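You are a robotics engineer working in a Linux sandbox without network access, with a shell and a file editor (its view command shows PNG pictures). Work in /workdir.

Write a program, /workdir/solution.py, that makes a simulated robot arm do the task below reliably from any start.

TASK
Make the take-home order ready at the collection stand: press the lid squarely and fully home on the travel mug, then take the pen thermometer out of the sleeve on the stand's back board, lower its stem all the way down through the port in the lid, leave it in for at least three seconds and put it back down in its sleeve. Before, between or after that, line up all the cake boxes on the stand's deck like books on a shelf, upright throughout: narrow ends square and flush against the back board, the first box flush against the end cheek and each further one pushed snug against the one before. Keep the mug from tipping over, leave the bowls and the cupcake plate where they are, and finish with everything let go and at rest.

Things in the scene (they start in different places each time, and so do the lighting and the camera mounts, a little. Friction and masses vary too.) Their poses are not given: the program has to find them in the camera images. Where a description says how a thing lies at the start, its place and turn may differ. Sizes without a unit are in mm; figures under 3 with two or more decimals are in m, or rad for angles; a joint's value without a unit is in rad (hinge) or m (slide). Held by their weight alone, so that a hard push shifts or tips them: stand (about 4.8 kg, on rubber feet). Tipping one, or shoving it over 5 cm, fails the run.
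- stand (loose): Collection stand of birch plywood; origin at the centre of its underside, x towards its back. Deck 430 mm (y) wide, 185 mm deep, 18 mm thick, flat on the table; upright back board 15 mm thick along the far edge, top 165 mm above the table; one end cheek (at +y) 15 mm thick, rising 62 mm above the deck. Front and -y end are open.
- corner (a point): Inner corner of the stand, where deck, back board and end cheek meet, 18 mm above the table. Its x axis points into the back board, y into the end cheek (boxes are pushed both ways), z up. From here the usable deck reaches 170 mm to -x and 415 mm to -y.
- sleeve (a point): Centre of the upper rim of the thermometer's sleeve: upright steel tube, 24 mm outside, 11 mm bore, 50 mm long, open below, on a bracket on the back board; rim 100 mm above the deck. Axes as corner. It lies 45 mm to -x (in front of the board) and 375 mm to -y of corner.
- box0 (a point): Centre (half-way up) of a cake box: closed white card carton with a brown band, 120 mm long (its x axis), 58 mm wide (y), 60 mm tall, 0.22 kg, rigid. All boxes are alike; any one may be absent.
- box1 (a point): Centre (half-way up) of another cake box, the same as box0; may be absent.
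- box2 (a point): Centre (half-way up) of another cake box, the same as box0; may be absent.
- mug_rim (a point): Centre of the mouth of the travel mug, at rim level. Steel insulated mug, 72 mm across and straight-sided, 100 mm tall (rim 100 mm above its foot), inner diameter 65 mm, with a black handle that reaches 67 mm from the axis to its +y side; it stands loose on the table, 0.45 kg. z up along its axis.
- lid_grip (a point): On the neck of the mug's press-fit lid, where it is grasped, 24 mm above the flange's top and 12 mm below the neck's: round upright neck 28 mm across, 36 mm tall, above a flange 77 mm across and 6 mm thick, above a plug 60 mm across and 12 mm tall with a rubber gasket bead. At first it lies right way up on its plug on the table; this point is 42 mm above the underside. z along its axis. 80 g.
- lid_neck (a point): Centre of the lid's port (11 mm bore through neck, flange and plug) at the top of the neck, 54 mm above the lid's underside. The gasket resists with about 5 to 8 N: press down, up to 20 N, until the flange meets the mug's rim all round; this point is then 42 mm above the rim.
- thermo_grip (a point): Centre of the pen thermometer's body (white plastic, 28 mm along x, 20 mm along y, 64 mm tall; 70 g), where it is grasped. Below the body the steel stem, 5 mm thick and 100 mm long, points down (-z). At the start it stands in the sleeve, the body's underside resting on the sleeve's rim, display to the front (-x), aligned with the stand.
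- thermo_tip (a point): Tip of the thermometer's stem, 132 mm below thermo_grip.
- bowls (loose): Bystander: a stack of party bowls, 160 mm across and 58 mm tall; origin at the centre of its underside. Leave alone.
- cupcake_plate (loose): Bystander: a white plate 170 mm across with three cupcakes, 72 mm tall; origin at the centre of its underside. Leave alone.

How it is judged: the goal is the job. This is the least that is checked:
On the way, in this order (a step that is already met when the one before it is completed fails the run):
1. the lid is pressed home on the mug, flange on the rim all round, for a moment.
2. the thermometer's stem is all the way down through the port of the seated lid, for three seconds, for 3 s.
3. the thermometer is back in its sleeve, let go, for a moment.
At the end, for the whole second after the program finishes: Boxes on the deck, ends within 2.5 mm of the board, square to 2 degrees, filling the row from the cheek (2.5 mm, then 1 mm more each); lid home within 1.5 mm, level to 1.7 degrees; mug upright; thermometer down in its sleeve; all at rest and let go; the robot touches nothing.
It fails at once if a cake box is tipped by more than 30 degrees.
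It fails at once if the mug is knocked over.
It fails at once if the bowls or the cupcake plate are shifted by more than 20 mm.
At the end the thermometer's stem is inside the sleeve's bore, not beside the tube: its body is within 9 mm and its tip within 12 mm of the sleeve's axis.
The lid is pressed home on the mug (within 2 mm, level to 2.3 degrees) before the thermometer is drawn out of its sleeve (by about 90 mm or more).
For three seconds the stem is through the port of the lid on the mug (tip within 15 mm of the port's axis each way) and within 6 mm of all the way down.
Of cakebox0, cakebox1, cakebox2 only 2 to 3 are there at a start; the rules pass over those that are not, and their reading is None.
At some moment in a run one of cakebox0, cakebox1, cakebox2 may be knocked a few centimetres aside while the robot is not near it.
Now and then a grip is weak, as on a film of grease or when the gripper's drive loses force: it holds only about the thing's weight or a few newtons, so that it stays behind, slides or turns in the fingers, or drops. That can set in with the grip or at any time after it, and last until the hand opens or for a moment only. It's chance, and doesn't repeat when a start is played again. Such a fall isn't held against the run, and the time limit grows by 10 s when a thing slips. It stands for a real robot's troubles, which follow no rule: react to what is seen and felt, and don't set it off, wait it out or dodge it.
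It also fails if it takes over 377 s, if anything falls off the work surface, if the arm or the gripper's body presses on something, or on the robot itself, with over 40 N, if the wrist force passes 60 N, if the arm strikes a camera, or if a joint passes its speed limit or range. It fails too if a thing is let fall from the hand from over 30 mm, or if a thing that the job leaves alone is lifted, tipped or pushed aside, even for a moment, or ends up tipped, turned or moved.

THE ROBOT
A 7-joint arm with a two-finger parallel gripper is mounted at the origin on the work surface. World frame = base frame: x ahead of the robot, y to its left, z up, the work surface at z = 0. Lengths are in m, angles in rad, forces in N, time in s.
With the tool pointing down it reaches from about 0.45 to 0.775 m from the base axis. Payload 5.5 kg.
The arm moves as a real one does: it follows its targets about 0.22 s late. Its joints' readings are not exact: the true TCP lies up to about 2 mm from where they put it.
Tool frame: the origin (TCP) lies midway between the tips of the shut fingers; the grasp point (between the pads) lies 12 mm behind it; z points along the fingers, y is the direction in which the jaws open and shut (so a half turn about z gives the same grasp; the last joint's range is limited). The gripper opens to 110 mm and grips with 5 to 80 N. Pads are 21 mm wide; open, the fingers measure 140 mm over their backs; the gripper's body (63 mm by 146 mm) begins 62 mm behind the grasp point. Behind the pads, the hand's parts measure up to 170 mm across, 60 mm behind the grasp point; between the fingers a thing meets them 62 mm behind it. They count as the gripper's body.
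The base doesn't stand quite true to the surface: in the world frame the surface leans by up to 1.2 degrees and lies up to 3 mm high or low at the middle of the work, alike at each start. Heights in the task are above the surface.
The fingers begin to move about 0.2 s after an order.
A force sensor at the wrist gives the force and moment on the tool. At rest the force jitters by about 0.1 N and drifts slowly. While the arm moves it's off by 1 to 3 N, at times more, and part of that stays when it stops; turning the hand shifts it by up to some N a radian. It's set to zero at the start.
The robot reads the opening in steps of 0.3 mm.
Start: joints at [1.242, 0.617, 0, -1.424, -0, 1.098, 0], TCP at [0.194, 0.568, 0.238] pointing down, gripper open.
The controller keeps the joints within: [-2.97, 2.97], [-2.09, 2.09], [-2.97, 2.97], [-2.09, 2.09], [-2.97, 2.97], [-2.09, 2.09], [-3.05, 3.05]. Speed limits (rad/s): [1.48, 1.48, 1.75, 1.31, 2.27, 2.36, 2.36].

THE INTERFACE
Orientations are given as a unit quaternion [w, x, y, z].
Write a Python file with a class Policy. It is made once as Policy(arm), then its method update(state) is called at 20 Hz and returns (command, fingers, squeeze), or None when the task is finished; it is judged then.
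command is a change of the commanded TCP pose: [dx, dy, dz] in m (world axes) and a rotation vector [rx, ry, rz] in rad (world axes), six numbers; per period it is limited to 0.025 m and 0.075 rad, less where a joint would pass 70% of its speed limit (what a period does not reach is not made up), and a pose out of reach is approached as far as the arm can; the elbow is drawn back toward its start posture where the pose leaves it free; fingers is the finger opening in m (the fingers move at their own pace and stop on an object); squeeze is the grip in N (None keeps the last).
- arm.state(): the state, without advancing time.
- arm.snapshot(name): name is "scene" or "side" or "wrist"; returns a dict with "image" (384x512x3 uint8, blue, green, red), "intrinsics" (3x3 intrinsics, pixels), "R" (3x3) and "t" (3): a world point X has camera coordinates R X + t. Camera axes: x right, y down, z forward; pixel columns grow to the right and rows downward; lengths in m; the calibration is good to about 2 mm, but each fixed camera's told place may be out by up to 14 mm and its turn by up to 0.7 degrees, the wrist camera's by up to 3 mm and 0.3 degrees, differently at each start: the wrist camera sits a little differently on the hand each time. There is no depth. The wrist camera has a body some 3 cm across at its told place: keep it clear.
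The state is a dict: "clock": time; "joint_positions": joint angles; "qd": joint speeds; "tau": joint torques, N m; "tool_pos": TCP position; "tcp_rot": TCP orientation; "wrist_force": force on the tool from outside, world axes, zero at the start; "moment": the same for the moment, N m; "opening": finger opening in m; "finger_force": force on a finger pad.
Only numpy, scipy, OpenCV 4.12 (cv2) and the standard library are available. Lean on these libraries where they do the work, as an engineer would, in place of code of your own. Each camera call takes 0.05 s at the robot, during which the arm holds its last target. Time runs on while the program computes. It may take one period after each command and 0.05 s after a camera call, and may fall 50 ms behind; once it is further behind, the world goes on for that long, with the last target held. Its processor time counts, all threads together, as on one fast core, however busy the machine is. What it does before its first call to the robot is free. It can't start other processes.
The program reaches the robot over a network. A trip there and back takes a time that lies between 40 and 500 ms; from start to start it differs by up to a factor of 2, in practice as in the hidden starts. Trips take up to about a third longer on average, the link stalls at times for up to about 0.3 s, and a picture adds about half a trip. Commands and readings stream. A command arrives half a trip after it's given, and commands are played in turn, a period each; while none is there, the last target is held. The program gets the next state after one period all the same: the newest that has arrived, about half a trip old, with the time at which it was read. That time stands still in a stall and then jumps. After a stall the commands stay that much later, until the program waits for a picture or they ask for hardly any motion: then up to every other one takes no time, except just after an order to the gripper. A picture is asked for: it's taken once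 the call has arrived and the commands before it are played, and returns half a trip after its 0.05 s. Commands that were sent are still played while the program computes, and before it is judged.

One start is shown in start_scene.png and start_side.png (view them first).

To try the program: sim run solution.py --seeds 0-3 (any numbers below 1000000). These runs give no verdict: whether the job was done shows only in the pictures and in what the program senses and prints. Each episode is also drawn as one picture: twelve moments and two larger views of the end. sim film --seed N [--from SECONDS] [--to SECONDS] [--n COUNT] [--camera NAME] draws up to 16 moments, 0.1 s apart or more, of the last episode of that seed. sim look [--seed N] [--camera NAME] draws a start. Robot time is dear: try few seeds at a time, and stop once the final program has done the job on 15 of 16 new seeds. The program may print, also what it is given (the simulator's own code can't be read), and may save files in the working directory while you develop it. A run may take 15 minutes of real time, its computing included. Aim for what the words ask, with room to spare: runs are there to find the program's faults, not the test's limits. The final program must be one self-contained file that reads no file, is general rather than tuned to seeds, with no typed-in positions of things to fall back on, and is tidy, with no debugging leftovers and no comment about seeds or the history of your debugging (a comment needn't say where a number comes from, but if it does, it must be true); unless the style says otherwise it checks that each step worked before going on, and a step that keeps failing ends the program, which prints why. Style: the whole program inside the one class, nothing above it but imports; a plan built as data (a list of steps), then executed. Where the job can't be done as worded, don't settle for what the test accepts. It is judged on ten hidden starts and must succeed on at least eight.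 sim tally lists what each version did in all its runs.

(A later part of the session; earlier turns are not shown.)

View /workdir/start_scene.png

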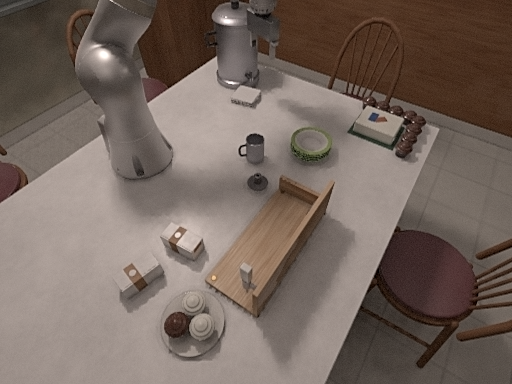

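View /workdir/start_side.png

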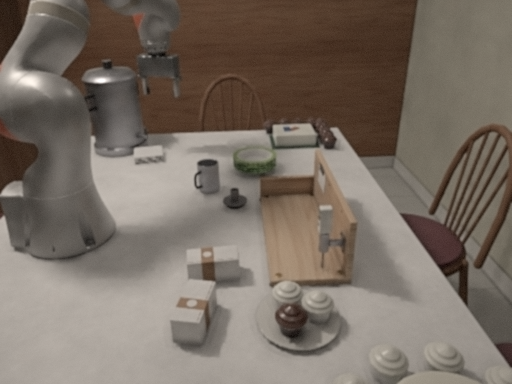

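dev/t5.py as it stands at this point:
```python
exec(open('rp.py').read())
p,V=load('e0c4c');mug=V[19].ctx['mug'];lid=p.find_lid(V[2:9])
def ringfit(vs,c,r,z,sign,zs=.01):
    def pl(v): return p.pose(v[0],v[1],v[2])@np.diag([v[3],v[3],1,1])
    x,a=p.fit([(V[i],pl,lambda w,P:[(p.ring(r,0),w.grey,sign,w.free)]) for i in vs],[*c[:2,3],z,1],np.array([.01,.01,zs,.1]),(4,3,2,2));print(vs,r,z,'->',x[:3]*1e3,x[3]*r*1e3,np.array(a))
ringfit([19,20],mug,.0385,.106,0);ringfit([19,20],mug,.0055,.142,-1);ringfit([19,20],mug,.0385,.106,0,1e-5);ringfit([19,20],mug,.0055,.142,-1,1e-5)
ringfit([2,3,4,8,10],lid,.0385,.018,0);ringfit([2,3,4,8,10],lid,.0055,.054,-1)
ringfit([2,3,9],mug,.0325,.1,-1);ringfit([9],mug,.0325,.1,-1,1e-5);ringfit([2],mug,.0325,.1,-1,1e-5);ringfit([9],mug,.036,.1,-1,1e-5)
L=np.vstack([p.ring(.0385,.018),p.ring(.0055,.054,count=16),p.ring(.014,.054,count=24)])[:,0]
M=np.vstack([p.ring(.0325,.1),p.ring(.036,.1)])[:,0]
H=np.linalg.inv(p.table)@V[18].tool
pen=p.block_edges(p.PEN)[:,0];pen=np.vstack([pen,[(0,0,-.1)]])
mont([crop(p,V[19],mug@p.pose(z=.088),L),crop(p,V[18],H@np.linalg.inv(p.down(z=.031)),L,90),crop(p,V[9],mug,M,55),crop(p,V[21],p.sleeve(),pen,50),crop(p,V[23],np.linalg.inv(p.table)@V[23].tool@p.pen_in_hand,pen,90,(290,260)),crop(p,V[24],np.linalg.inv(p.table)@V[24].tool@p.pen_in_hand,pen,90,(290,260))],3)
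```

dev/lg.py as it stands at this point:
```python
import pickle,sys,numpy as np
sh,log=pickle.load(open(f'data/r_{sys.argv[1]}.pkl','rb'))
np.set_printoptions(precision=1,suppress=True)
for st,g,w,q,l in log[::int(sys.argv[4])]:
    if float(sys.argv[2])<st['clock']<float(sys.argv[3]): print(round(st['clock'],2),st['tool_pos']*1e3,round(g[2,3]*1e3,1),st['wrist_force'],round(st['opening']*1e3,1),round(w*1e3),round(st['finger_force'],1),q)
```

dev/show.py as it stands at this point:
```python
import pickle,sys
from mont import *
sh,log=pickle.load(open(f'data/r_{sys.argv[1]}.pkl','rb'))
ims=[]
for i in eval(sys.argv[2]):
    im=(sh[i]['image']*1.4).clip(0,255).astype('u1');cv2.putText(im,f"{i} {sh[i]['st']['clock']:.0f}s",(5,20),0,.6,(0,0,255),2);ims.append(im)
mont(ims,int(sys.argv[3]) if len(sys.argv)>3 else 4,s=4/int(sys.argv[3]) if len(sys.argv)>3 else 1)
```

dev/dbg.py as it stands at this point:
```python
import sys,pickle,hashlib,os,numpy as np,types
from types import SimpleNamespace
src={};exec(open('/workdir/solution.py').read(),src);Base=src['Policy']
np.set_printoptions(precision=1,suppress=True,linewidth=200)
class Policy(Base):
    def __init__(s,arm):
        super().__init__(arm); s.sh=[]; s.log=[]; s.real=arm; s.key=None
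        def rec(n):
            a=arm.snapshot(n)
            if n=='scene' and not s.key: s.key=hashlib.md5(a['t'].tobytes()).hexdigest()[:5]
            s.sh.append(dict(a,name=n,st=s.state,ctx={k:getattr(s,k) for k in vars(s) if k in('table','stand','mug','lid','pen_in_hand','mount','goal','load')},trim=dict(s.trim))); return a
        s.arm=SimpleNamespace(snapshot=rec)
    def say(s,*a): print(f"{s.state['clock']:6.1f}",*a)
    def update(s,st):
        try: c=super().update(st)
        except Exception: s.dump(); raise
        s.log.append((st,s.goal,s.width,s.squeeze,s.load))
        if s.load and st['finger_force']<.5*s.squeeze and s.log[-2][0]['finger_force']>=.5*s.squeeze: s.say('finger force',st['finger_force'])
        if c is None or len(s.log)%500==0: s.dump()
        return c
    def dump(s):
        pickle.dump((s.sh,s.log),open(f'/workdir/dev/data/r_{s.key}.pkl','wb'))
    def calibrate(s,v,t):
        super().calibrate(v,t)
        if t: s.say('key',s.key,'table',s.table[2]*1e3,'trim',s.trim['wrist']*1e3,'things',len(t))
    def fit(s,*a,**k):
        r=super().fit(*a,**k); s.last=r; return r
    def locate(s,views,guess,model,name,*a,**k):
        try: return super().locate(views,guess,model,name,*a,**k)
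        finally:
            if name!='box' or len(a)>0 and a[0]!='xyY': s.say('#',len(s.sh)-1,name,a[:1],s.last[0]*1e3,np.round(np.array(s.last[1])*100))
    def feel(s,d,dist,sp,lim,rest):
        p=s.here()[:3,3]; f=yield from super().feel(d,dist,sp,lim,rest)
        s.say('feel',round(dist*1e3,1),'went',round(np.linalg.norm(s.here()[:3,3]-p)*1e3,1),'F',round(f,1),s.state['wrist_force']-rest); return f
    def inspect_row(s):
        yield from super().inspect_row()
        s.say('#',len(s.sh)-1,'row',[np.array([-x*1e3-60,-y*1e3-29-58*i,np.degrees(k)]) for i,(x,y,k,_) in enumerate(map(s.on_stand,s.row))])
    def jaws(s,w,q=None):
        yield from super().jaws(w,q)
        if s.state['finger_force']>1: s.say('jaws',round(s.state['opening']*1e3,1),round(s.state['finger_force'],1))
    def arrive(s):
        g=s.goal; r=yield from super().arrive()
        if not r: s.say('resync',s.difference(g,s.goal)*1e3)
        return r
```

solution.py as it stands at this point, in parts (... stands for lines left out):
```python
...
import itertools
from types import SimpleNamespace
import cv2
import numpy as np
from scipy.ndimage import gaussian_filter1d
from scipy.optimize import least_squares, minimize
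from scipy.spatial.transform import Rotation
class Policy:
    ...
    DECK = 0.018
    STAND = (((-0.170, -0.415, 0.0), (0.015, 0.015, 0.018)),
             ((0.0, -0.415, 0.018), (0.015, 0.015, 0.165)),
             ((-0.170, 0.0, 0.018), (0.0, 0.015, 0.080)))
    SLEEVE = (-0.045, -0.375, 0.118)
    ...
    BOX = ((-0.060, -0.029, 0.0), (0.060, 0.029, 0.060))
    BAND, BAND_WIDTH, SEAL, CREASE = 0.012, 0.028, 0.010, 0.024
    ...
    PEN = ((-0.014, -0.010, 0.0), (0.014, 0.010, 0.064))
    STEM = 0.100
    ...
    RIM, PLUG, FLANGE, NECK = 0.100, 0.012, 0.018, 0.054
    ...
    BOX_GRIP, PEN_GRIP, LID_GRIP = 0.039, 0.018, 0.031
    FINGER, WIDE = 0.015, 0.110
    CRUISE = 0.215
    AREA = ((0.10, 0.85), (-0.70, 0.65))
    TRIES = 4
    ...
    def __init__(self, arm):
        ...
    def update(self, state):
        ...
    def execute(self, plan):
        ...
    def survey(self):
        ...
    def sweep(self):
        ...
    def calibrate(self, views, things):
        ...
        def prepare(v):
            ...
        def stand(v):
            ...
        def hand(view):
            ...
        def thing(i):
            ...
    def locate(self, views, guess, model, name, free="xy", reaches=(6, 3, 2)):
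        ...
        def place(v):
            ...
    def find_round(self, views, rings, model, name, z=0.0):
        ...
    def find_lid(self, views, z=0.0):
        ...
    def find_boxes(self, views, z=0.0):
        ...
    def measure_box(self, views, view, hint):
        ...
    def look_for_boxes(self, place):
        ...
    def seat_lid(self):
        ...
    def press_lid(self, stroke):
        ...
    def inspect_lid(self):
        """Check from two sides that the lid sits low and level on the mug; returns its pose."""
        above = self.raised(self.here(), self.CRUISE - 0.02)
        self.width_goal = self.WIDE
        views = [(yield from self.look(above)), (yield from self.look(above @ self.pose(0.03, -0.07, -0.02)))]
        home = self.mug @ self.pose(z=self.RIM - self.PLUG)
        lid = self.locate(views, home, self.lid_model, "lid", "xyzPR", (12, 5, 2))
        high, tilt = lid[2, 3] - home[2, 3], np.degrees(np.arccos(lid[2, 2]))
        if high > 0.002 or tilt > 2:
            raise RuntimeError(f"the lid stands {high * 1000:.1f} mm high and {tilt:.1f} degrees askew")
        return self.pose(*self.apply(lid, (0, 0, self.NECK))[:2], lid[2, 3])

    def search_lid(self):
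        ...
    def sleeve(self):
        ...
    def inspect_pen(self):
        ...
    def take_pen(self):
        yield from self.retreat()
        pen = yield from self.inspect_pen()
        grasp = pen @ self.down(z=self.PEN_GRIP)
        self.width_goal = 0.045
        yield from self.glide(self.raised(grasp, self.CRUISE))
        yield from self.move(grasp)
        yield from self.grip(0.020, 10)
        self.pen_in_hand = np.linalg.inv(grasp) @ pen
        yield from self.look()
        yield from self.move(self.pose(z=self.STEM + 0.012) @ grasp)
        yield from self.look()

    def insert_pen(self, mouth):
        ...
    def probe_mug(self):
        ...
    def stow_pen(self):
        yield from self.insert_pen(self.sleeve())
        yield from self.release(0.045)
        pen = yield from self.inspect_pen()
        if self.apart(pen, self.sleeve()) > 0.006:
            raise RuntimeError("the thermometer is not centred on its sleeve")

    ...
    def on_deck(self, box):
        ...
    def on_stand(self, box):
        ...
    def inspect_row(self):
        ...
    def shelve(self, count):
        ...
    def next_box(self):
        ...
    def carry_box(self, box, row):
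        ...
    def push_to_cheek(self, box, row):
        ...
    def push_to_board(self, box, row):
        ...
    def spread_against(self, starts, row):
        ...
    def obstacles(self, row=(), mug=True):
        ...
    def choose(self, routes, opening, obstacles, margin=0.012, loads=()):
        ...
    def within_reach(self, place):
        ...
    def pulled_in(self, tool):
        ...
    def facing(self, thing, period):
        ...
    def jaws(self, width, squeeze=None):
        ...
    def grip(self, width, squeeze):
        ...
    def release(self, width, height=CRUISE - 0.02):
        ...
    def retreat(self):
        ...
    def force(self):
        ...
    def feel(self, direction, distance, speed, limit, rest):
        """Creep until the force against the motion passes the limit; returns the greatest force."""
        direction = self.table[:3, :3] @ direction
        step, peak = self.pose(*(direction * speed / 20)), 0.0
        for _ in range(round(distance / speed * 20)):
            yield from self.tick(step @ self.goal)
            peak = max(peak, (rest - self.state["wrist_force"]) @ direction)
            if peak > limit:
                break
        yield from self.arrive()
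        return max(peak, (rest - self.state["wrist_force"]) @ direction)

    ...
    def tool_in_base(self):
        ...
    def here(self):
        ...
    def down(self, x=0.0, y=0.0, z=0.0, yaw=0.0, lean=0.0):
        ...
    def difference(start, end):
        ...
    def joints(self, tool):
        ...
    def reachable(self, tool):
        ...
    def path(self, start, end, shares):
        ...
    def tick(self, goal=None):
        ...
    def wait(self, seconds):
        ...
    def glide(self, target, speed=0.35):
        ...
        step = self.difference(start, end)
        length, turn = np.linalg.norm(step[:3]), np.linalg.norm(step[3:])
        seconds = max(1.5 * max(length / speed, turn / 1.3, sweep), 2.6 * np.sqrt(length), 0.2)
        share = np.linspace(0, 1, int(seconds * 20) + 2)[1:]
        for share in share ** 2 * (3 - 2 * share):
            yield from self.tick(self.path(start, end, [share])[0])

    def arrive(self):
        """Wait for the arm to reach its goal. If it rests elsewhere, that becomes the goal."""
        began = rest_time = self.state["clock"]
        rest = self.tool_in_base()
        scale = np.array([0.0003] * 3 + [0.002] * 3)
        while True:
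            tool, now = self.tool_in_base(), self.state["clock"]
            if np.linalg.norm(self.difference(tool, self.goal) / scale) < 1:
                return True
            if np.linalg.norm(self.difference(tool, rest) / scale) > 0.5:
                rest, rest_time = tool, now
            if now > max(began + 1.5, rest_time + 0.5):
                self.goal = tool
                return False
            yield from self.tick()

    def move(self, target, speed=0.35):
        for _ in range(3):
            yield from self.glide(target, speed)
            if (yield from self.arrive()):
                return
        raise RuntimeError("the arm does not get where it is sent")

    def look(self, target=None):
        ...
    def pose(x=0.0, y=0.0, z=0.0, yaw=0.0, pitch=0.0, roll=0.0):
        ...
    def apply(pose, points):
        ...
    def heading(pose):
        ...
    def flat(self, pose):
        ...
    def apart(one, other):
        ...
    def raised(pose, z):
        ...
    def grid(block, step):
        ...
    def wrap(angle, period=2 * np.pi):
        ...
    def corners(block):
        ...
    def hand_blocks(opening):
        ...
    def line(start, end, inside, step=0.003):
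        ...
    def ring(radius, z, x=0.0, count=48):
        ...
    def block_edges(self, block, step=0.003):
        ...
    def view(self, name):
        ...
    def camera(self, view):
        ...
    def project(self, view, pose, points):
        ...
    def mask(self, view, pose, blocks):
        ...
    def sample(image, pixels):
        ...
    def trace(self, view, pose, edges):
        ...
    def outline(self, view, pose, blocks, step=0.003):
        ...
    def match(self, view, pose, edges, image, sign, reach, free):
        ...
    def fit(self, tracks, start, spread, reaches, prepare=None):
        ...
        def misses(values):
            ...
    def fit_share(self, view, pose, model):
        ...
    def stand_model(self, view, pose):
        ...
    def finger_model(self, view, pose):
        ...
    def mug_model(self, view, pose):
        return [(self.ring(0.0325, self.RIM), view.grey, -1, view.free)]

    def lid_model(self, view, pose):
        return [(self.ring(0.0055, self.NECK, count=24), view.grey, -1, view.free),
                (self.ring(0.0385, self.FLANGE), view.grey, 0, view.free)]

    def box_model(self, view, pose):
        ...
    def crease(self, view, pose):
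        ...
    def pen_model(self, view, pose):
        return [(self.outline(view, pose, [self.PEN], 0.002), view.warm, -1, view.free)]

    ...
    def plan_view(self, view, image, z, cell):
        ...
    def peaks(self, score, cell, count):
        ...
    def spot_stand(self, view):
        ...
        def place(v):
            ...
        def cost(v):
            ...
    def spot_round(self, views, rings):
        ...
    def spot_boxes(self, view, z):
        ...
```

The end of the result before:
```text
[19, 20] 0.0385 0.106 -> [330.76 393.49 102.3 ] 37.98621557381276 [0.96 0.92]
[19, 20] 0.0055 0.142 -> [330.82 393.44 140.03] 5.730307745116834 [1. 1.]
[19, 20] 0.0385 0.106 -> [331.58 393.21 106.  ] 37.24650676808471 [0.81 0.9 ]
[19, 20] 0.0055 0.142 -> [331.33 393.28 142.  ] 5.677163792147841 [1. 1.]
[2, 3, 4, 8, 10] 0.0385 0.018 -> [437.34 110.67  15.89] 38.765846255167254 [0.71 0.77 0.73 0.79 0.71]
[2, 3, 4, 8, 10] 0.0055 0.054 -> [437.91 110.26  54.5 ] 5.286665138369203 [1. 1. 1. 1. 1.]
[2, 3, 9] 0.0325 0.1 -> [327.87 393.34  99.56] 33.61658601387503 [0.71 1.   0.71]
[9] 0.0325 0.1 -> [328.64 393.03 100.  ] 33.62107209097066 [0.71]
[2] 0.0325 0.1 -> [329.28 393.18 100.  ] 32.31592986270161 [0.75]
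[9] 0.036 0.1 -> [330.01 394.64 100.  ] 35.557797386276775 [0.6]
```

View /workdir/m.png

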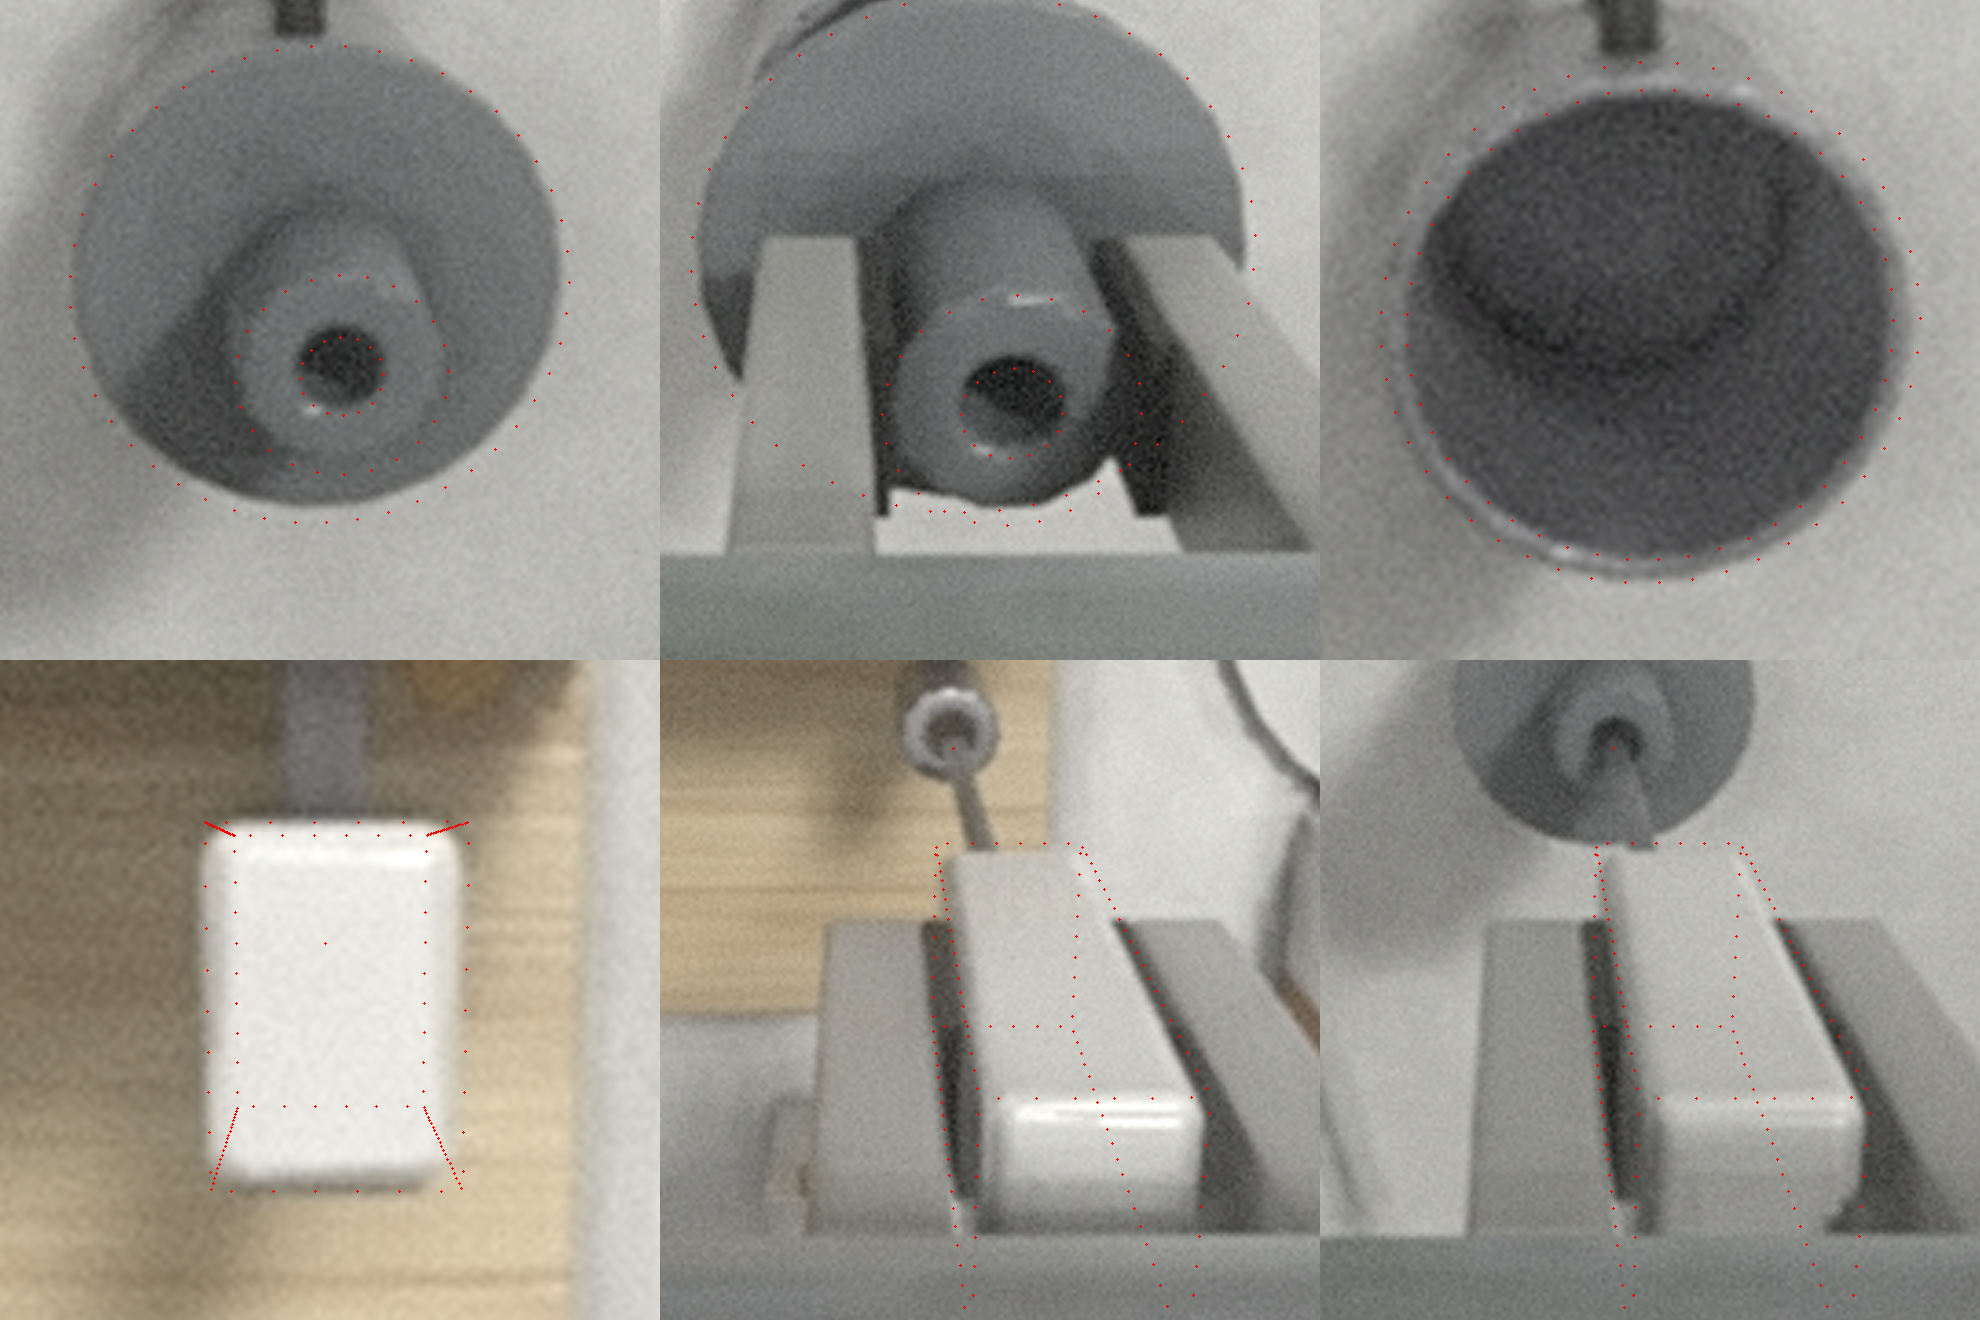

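```bash
cd /workdir/dev; cat > ed.py <<'E'
def edit(*pairs):
    s=open('/workdir/solution.py').read()
    for a,b in pairs:
        assert s.count(a)==1,(s.count(a),a)
        s=s.replace(a,b)
    open('/workdir/solution.py','w').write(s)
def section(start,end,new):
    s=open('/workdir/solution.py').read();a=s.index(start);b=s.index(end,a)
    open('/workdir/solution.py','w').write(s[:a]+new+s[b:])
E
python3 - <<'E'
from ed import *
edit(('''        return [(self.ring(0.0325, self.RIM), view.grey, -1, view.free)]''',
'''        """The rim's inner edge; the logarithm favours that darker step over the outer one."""
        return [(self.ring(0.0325, self.RIM), 50 * np.log(view.grey + 5), -1, view.free)]'''),
('''        return [(self.ring(0.0055, self.NECK, count=24), view.grey, -1, view.free),
                (self.ring(0.0385, self.FLANGE), view.grey, 0, view.free)]''',
'''        """Port and flange, whose rounded edges show a little below their tops."""
        return [(self.ring(0.0057, self.NECK - 0.001, count=24), view.grey, -1, view.free),
                (self.ring(0.038, self.FLANGE - 0.003), view.grey, 0, view.free)]'''),
('''        return [(self.outline(view, pose, [self.PEN], 0.002), view.warm, -1, view.free)]''',
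'''        eased = np.array(self.PEN) + [[0.0005], [-0.0005]]
        return [(self.outline(view, pose, [eased], 0.002), view.warm, -1, view.free)]'''),
('''        yield from self.arrive()
        return max(peak''','''        yield from self.arrive(pressing=True)
        return max(peak'''),
('''    def arrive(self):
        """Wait for the arm to reach its goal. If it rests elsewhere, that becomes the goal."""''',
'''    def arrive(self, pressing=False):
        """Wait for the arm to reach its goal. If it rests elsewhere, that becomes the goal."""'''),
('''            if np.linalg.norm(self.difference(tool, self.goal) / scale) < 1:
                return True
            if np.linalg.norm(self.difference(tool, rest) / scale) > 0.5:
                rest, rest_time = tool, now
''','''            if np.linalg.norm(self.difference(tool, rest) / scale) > 0.5:
                rest, rest_time = tool, now
            error = np.linalg.norm(self.difference(tool, self.goal) / scale)
            if error < 1 or (pressing and error < 3 and now > max(began, rest_time) + 0.3):
                return True
'''),
('''        return self.pose(*self.apply(lid, (0, 0, self.NECK))[:2], lid[2, 3])''','''        return self.pose(*self.apply(lid, (0, 0, self.NECK))[:2], home[2, 3])'''),
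('''        yield from self.insert_pen(self.sleeve())
        yield from self.release(0.045)
''','''        if self.load:
            yield from self.insert_pen(self.sleeve())
            yield from self.release(0.045)
'''),("self.grip(0.020, 10)","self.grip(0.020, 7)"))
E
sed -i 's/def arrive(s):/def arrive(s,pressing=False):/; s/super().arrive()/super().arrive(pressing)/' dbg.py
cat > t5.py <<'E'
exec(open('rp.py').read())
p,V=load('e0c4c');mug=V[19].ctx['mug']
def loc(vs,g,m,f,r=(6,3,2)):
    P=p.locate([V[i] for i in vs],g,m,'x',f,r);print(vs,f,P[:3,3]*1e3,np.degrees(P[:2,2]))
for vs in([2],[3],[9],[11],[16]): loc(vs,mug,p.mug_model,'xy')
loc([2,3,9],mug,p.mug_model,'xyz');loc([9],mug,p.mug_model,'xyz')
loc([19,20],mug@p.pose(z=.088),p.lid_model,'xyzPR');loc([19,20],mug@p.pose(z=.088),p.lid_model,'xyz');loc([19],mug@p.pose(z=.088),p.lid_model,'xy')
G=np.linalg.inv(p.table)@V[18].tool@np.linalg.inv(p.down(z=.031));print(G[:3,3]*1e3);loc([18],G,p.lid_model,'xyz');loc([18],G,p.lid_model,'xy');loc([18],G,p.lid_model,'xzP')
print(p.sleeve()[:3,3]*1e3);loc([21],p.sleeve(),p.pen_model,'xyY');loc([28],p.sleeve(),p.pen_model,'xyY')
E
python3 t5.py; cd ..;  sim run dev/dbg.py --seeds 14,6 2>&1 | cut -c1-170
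```

```text
[2] xy [329.09 393.27   0.  ] [0. 0.]
[3] xy [327.41 391.86   0.  ] [0. 0.]
[9] xy [329.95 393.72   0.  ] [0. 0.]
[11] xy [329.83 393.63   0.  ] [0. 0.]
[16] xy [330.09 393.57   0.  ] [0. 0.]
[2, 3, 9] xyz [329.32 393.63  -1.97] [0. 0.]
[9] xyz [329.35 393.53  -3.06] [0. 0.]
[19, 20] xyzPR [330.73 393.47  87.15] [ 0.11 -0.02]
[19, 20] xyz [330.79 393.47  87.16] [0. 0.]
[19] xy [331.1  393.54  88.  ] [0. 0.]
[330.22 393.38 124.97]
[18] xyz [330.85 393.37 124.81] [0. 0.]
[18] xy [330.94 393.38 124.97] [0. 0.]
[18] xzP [331.04 393.34 124.25] [-0.52  0.03]
[ 624.54 -210.95  118.  ]
seed 14: ran (50.68 s, 3.16 s of it while the program computed)
  peaks (forces smoothed over 0.04 s; joint_speed as a share of its limit): {'wrist_N': 15.6, 'joint_speed': 0.49}
  printed:
      18.2 # 8 mug () [1.2 1.1] [92. 60.  0.  0.  0.  0.  0.]
      18.2 # 8 lid () [-0.6  0.1] [86. 85. 57.  0.  0. 25. 90.]
      18.2 key e0c4c table [  0.9 -13.7 999.9   1.3] trim [ 1.3  3.2 -0.1 -2.7 -0.6 -1.2  2.8] things 5
      25.1 # 9 mug () [0.6 0.8] [81.]
      27.7 # 10 lid () [ 0.4 -0.1] [85.]
      30.8 jaws 28.1 7.0
      34.0 # 11 lid ('xyz',) [ 1.  -0.  -0.9] [87.]
      38.8 feel 17.0 went 17.1 F 15.3 [-1.9  0.4 15.3]
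      42.9 # 13 lid ('xyzPR',) [-0.8 -0.1 -1.6 -0.5  1.5] [96. 93.]
      46.8 # 14 thermometer ('xyY',) [-0.7  0.3 10. ] [36.]
    47 s: try 1 to put the thermometer through the lid failed: the thermometer is not seen where it should be
      47.6 # 15 thermometer ('xyY',) [-0.8  0.5 -2.1] [29.]
    48 s: try 2 to put the thermometer through the lid failed: the thermometer is not seen where it should be
      48.3 # 16 thermometer ('xyY',) [-0.7  0.9  5.4] [36.]
    48 s: try 3 to put the thermometer through the lid failed: the thermometer is not seen where it should be
      49.0 # 17 thermometer ('xyY',) [-0.7  0.8 15.8] [42.]
    49 s: try 4 to put the thermometer through the lid failed: the thermometer is not seen where it should be
    Giving up: could not put the thermometer through the lid.
seed 6: ran (188.77 s, 5.6 s of it while the program computed)
  peaks (forces smoothed over 0.04 s; joint_speed as a share of its limit): {'wrist_N': 17.04, 'joint_speed': 0.49}
  printed:
      19.0 # 8 mug () [0.6 0.4] [100.  50.   0.   0.   0.   0.   0.]
      19.0 # 8 lid () [-0.2 -0.9] [59. 86. 42.  0.  0.  0. 65.]
      19.0 key 68007 table [  3.  -17.3 999.8   0.8] trim [ 1.4  2.2 -2.8 -4.1  0.2 -3.3 -2.4] things 5
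      25.9 # 9 mug () [0.7 0.1] [100.]
      28.5 # 10 lid () [ 0.6 -0.2] [83.]
      31.6 jaws 28.1 7.0
      34.9 # 11 lid ('xyz',) [ 1.1 -0.1 -0.6] [80.]
      39.7 feel 17.0 went 17.1 F 16.6 [-0.2 -1.6 16.6]
      44.0 # 13 lid ('xyzPR',) [  0.5  -0.2   0.2 -11.3   0.9] [97. 94.]
      47.5 # 14 thermometer ('xyY',) [-0.3  0.5  2. ] [83.]
      51.2 jaws 19.8 7.0
      60.6 feel 9.0 went 8.8 F 0.2 [ 0.1 -0.  -0. ]
      66.6 feel 8.0 went 5.6 F 17.2 [-2.3 -2.6 17.3]
      77.6 feel 9.0 went 8.8 F 0.2 [ 0.1 -0.1 -0.1]
      82.6 feel 8.0 went 3.9 F 15.0 [-3.6  0.9 15. ]
      85.8 # 21 thermometer ('xyY',) [-0.1 -0.1 -3.1] [69.]
      93.4 jaws 57.7 25.0
     100.9 feel 9.0 went 2.2 F 2.9 [0.1 0.  2.9]
     103.7 feel 9.0 went 9.1 F 1.0 [-0.8  0.1  1.9]
     108.8 jaws 59.2 6.0
     112.6 # 24 row [array([ 5.6, -0.1,  0.1])]
     119.6 jaws 27.5 6.0
     125.2 # 25 row [array([-0.4,  0.3, -0.2])]
     133.4 jaws 57.7 25.0
     141.2 feel 9.0 went 4.0 F 16.1 [-2.3 -0.5 16.1]
     145.1 resync [-1.1 -0.  -0.4 -0.3  3.1  0.1]
     145.1 feel 9.0 went 7.3 F 13.1 [-13.1  -0.    3.6]
     148.7 resync [ 1.1  0.   0.4  0.4 -3.1  0. ]
     151.9 jaws 60.1 6.0
     155.9 # 28 row [array([-0.2,  0. , -0.2]), array([-0.3,  0.3, -0.3])]
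     164.0 jaws 57.7 25.0
     172.1 feel 9.0 went 2.2 F 15.0 [-2.4  2.  14.9]
     175.5 resync [-1.2 -0.  -0.4 -0.2  3.3  0. ]
     175.5 feel 9.0 went 7.9 F 13.4 [-13.4  -0.3   2.9]
     179.1 resync [ 1.2  0.   0.4  0.2 -3.3  0.1]
     182.2 jaws 60.4 6.0
     186.6 # 31 row [array([-0.3, -0.1, -0.2]), array([-0.3,  0.2, -0.2]), array([-0.4,  0.6,  0. ])]
    187 s: the order is ready.
seed 6 drawn, picture: /workdir/pics/film_26_6.png
seed 14 drawn, picture: /workdir/pics/film_26_14.png
2 run
Traceback (most recent call last):
  File "/workdir/dev/t5.py", line 9, in <module>
    print(p.sleeve()[:3,3]*1e3);loc([21],p.sleeve(),p.pen_model,'xyY');loc([28],p.sleeve(),p.pen_model,'xyY')
                                ~~~^^^^^^^^^^^^^^^^^^^^^^^^^^^^^^^^^^^
  File "/workdir/dev/t5.py", line 4, in loc
    P=p.locate([V[i] for i in vs],g,m,'x',f,r);print(vs,f,P[:3,3]*1e3,np.degrees(P[:2,2]))
  File "<string>", line 157, in locate
RuntimeError: the x is not seen where it should be
```

View /workdir/pics/film_26_6.png

```bash
cd /workdir/dev; python3 lg.py 68007 97.5 106 3; python3 lg.py 68007 137.5 142 4; python3 show.py 68007 "[14,22,23,24,25,26,27,28,29,30,31,16]"
```

View /workdir/m.png

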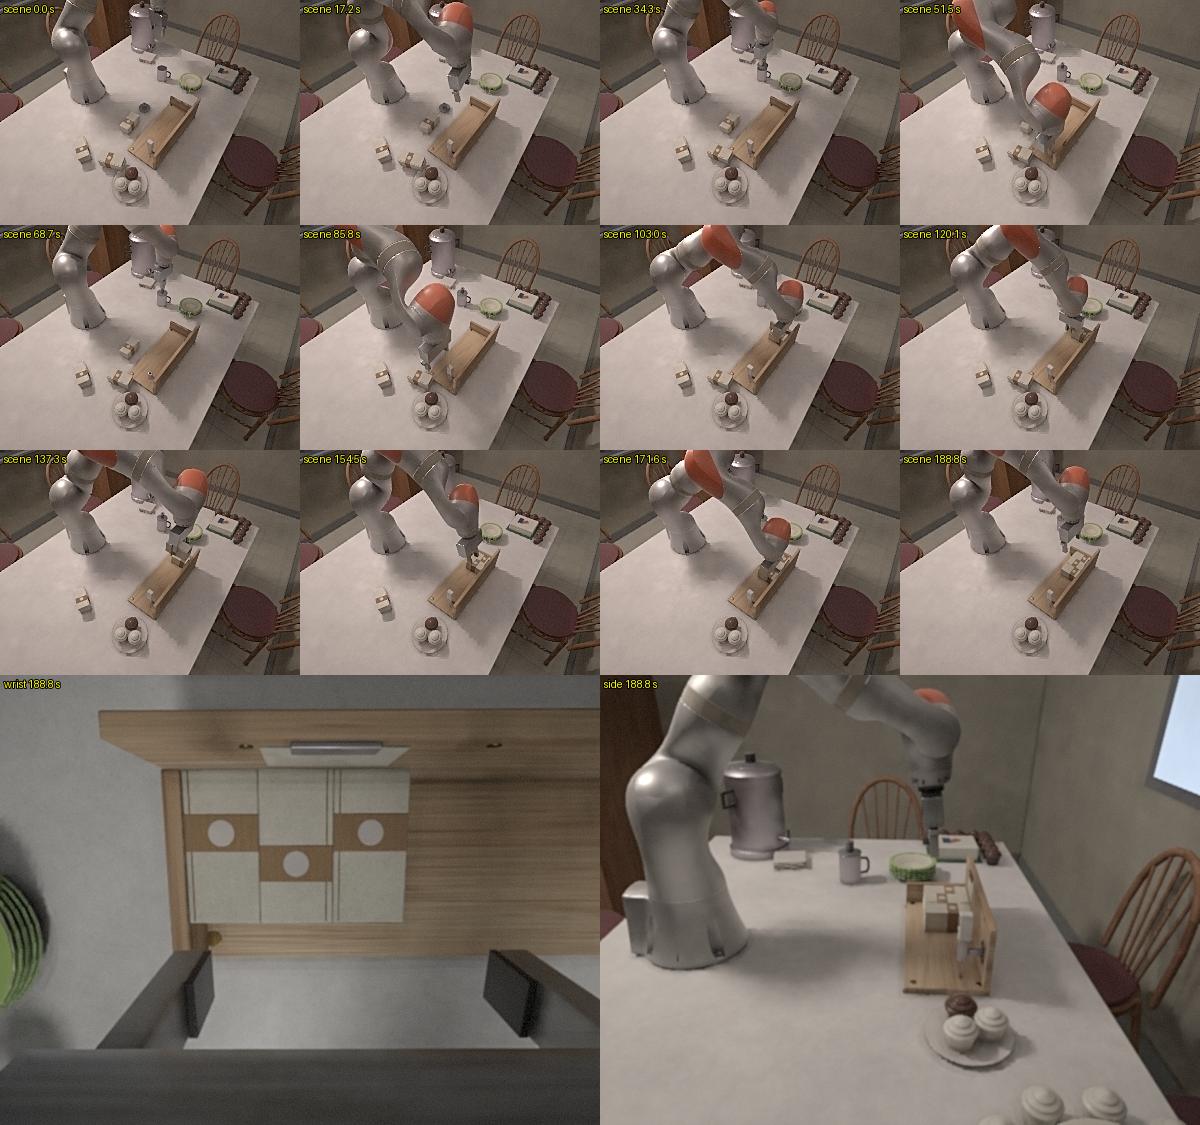

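```text
97.92 [628.9 170.8 238.7] 234.6 [ 1.9 -2.9 -2.1] 57.7 33 25.0 25
98.05 [628.9 170.8 238.7] 215.4 [ 1.8 -3.  -2.1] 57.7 33 25.0 25
98.05 [628.9 170.8 238.7] 185.3 [ 1.8 -3.  -2.1] 57.7 33 25.0 25
98.38 [628.9 170.7 232.4] 149.8 [ 1.5 -3.2 -2.3] 57.7 33 25.0 25
98.52 [629.1 170.6 226.7] 114.3 [ 1.7 -2.8  0.2] 57.7 33 25.0 25
98.67 [629.3 170.3 207.7] 84.2 [ 1.8 -3.6 -1.2] 57.7 33 25.0 25
98.83 [629.6 169.8 176.4] 64.9 [ 2.5 -3.3 -1. ] 57.7 33 25.0 25
98.96 [629.7 169.3 146. ] 60.8 [ 2.3 -2.  -1.9] 57.7 33 25.0 25
99.12 [629.7 168.7 108.9] 60.8 [ 2.  -3.6 -2.6] 57.7 33 25.0 25
99.27 [629.5 168.2  83.4] 60.8 [ 1.8 -2.5 -3.8] 57.7 33 25.0 25
99.42 [629.3 167.8  67. ] 60.8 [ 2.  -2.9 -3.2] 57.7 33 25.0 25
99.57 [629.3 167.7  62.3] 60.8 [ 1.7 -2.8 -2.3] 57.7 33 25.0 25
99.72 [629.4 167.7  61. ] 60.8 [ 1.8 -2.8 -2. ] 57.7 33 25.0 6
99.87 [629.4 167.7  60.8] 60.8 [ 1.8 -2.8 -1.8] 57.7 33 25.0 6
100.0 [629.4 167.7  60.7] 60.0 [ 1.8 -2.8 -1.9] 57.7 33 25.0 6
100.17 [629.4 167.7  60.7] 59.3 [ 1.8 -2.8 -1.9] 58.0 33 6.0 6
100.33 [629.4 167.7  60.7] 58.5 [ 1.4 -2.7 -0.4] 58.0 33 6.0 6
100.47 [629.5 167.7  60.5] 58.5 [ 1.9 -2.9  1. ] 58.0 33 6.0 6
100.62 [629.5 167.7  59.9] 58.5 [ 1.8 -2.7  1.1] 58.0 33 6.0 6
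100.65 [629.5 167.7  59.8] 58.5 [ 1.9 -2.8  1.1] 58.0 33 6.0 6
100.91 [629.5 167.7  58.8] 58.7 [ 1.8 -2.7  0.9] 58.0 33 6.0 6
101.07 [629.5 167.7  58.6] 59.4 [ 1.7 -2.7  1. ] 58.0 33 6.0 6
101.22 [629.5 167.7  58.6] 59.5 [ 1.7 -2.7  1. ] 58.0 33 6.0 6
101.36 [629.5 167.7  58.6] 59.5 [ 1.8 -2.7  0.9] 58.0 33 6.0 6
101.53 [629.4 167.7  58.7] 59.5 [ 1.7 -2.7 -0.8] 58.0 33 6.0 6
101.67 [629.4 167.7  59.2] 59.5 [ 1.9 -2.5 -0.8] 58.0 33 6.0 6
101.81 [629.4 167.7  59.4] 59.6 [ 1.8 -2.6 -0.9] 58.0 33 6.0 6
101.97 [629.4 167.7  59.5] 59.6 [ 1.8 -2.5 -0.7] 58.0 33 6.0 6
102.1 [629.4 167.7  59.5] 59.6 [ 1.8 -2.6 -0.8] 58.0 33 6.0 6
102.28 [629.6 167.7  59.5] 59.6 [ 0.9 -2.6 -0.1] 58.0 33 6.0 6
102.42 [630.3 167.7  59.5] 59.6 [ 0.9 -2.5 -0.1] 58.0 33 6.0 6
102.58 [631.3 167.7  59.5] 59.6 [ 0.8 -2.6 -0.2] 58.0 33 6.0 6
102.72 [632.2 167.6  59.5] 59.6 [ 0.8 -2.6  0.1] 58.0 33 6.0 6
102.87 [633.3 167.6  59.5] 59.6 [ 0.7 -2.7 -0. ] 58.0 33 6.0 6
103.02 [634.3 167.6  59.5] 59.6 [ 0.8 -2.5 -0.2] 58.0 33 6.0 6
103.17 [635.4 167.5  59.5] 59.6 [ 0.8 -2.6  0. ] 58.0 33 6.0 6
103.33 [636.5 167.5  59.5] 59.6 [ 0.8 -2.7  0.2] 58.0 33 6.0 6
103.47 [637.5 167.5  59.5] 59.6 [ 1.  -2.7  0.1] 58.0 33 6.0 6
103.62 [638.2 167.5  59.6] 59.6 [ 1.  -2.6  0. ] 58.0 33 6.0 6
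103.75 [638.4 167.4  59.6] 59.6 [ 0.9 -2.7 -0.1] 58.0 65 6.0 10
103.87 [638.5 167.4  59.5] 59.6 [ 0.7 -2.7  0. ] 58.0 65 10.0 10
104.08 [638.5 167.5  59.6] 59.6 [ 1.5 -2.9  0. ] 60.1 65 0.0 10
104.22 [638.6 167.4  59.6] 63.2 [ 1.7 -2.9  0. ] 64.8 65 0.0 10
104.38 [638.6 167.4  59.6] 77.2 [ 1.7 -2.9  0. ] 65.1 65 0.0 10
104.53 [638.6 167.4  59.6] 91.2 [ 1.8 -3.  -0.1] 65.1 65 0.0 10
104.67 [638.5 167.5  62.5] 94.8 [ 1.2 -3.4 -1.3] 65.1 59 0.0 10
104.83 [638.5 167.7  72.6] 94.9 [ 1.8 -2.6 -0.2] 65.1 41 0.0 10
104.97 [638.6 167.9  85.3] 95.1 [ 2.  -3.   0.7] 65.1 23 0.0 10
105.12 [638.6 167.5  92. ] 95.4 [ 1.9 -2.5  0.7] 65.1 5 0.0 10
105.28 [638.4 162.8  94.2] 95.6 [ 2.7 -2.  -0.1] 50.3 0 0.0 10
105.41 [638.  154.7  94.6] 95.7 [ 2.3 -2.9 -0.2] 34.0 0 0.0 10
105.58 [637.  141.5  94.8] 95.7 [ 1.9 -2.7  0.6] 14.5 0 0.0 10
105.72 [635.7 129.9  95. ] 95.7 [ 1.6 -2.6  0.8] 1.2 0 0.0 10
105.88 [634.6 122.   95.3] 95.7 [ 1.4 -3.   0.8] 0.6 0 0.0 10
137.87 [627.2 112.3 239.6] 224.3 [ 1.8 -3.  -2.8] 57.7 33 25.0 25
138.06 [627.2 112.3 238.8] 186.3 [ 1.5 -2.8 -2.1] 57.7 33 25.0 25
138.22 [627.4 112.1 229. ] 138.7 [ 2.1 -3.7 -1.6] 57.7 33 25.0 25
138.47 [627.6 111.5 192.8] 94.3 [ 2.  -3.  -2.6] 57.7 33 25.0 25
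138.66 [628.  110.9 155.5] 65.9 [ 1.5 -3.6 -2.7] 57.7 33 25.0 25
138.87 [628.  110.1 109.7] 61.8 [ 1.3 -2.4 -3.7] 57.7 33 25.0 25
139.06 [627.8 109.5  77.6] 61.8 [ 2.6 -2.9 -4.3] 57.7 33 25.0 25
139.26 [627.6 109.3  64.3] 61.8 [ 1.8 -3.1 -3.5] 57.7 33 25.0 25
139.47 [627.7 109.2  62. ] 61.8 [ 1.8 -2.9 -2.7] 57.7 33 25.0 6
139.66 [627.7 109.2  61.7] 61.6 [ 1.9 -2.7 -2.9] 58.0 33 5.9 6
139.86 [627.7 109.2  61.7] 60.6 [ 2.  -2.9 -2.7] 58.0 33 6.0 6
140.06 [627.7 109.2  61.5] 59.6 [ 1.8 -3.  -2.6] 58.0 33 6.0 6
140.27 [627.7 109.2  60.6] 58.6 [ 1.9 -3.  -2.8] 58.0 33 6.0 6
140.47 [627.7 109.2  59.7] 57.8 [-0.  -2.7  4.6] 58.0 33 6.0 6
140.66 [627.9 109.2  59.2] 57.8 [-1.2 -3.2 11.8] 58.0 33 6.0 6
140.85 [628.  109.2  58.5] 57.8 [-0.2 -3.4 11.9] 58.0 33 6.0 6
141.07 [628.1 109.2  58.3] 57.8 [-0.5 -3.3 13.3] 58.0 33 6.0 6
141.24 [628.1 109.2  58.3] 57.9 [-0.4 -3.3 13.3] 58.0 33 6.0 6
141.47 [628.1 109.2  58.3] 58.8 [-0.5 -3.3 13.4] 58.0 33 6.0 6
141.67 [628.  109.2  58.3] 58.8 [ 1.  -3.2  7.4] 58.0 33 6.0 6
141.87 [627.7 109.1  58.5] 58.8 [ 1.7 -3.  -2.9] 58.0 33 6.0 6
```

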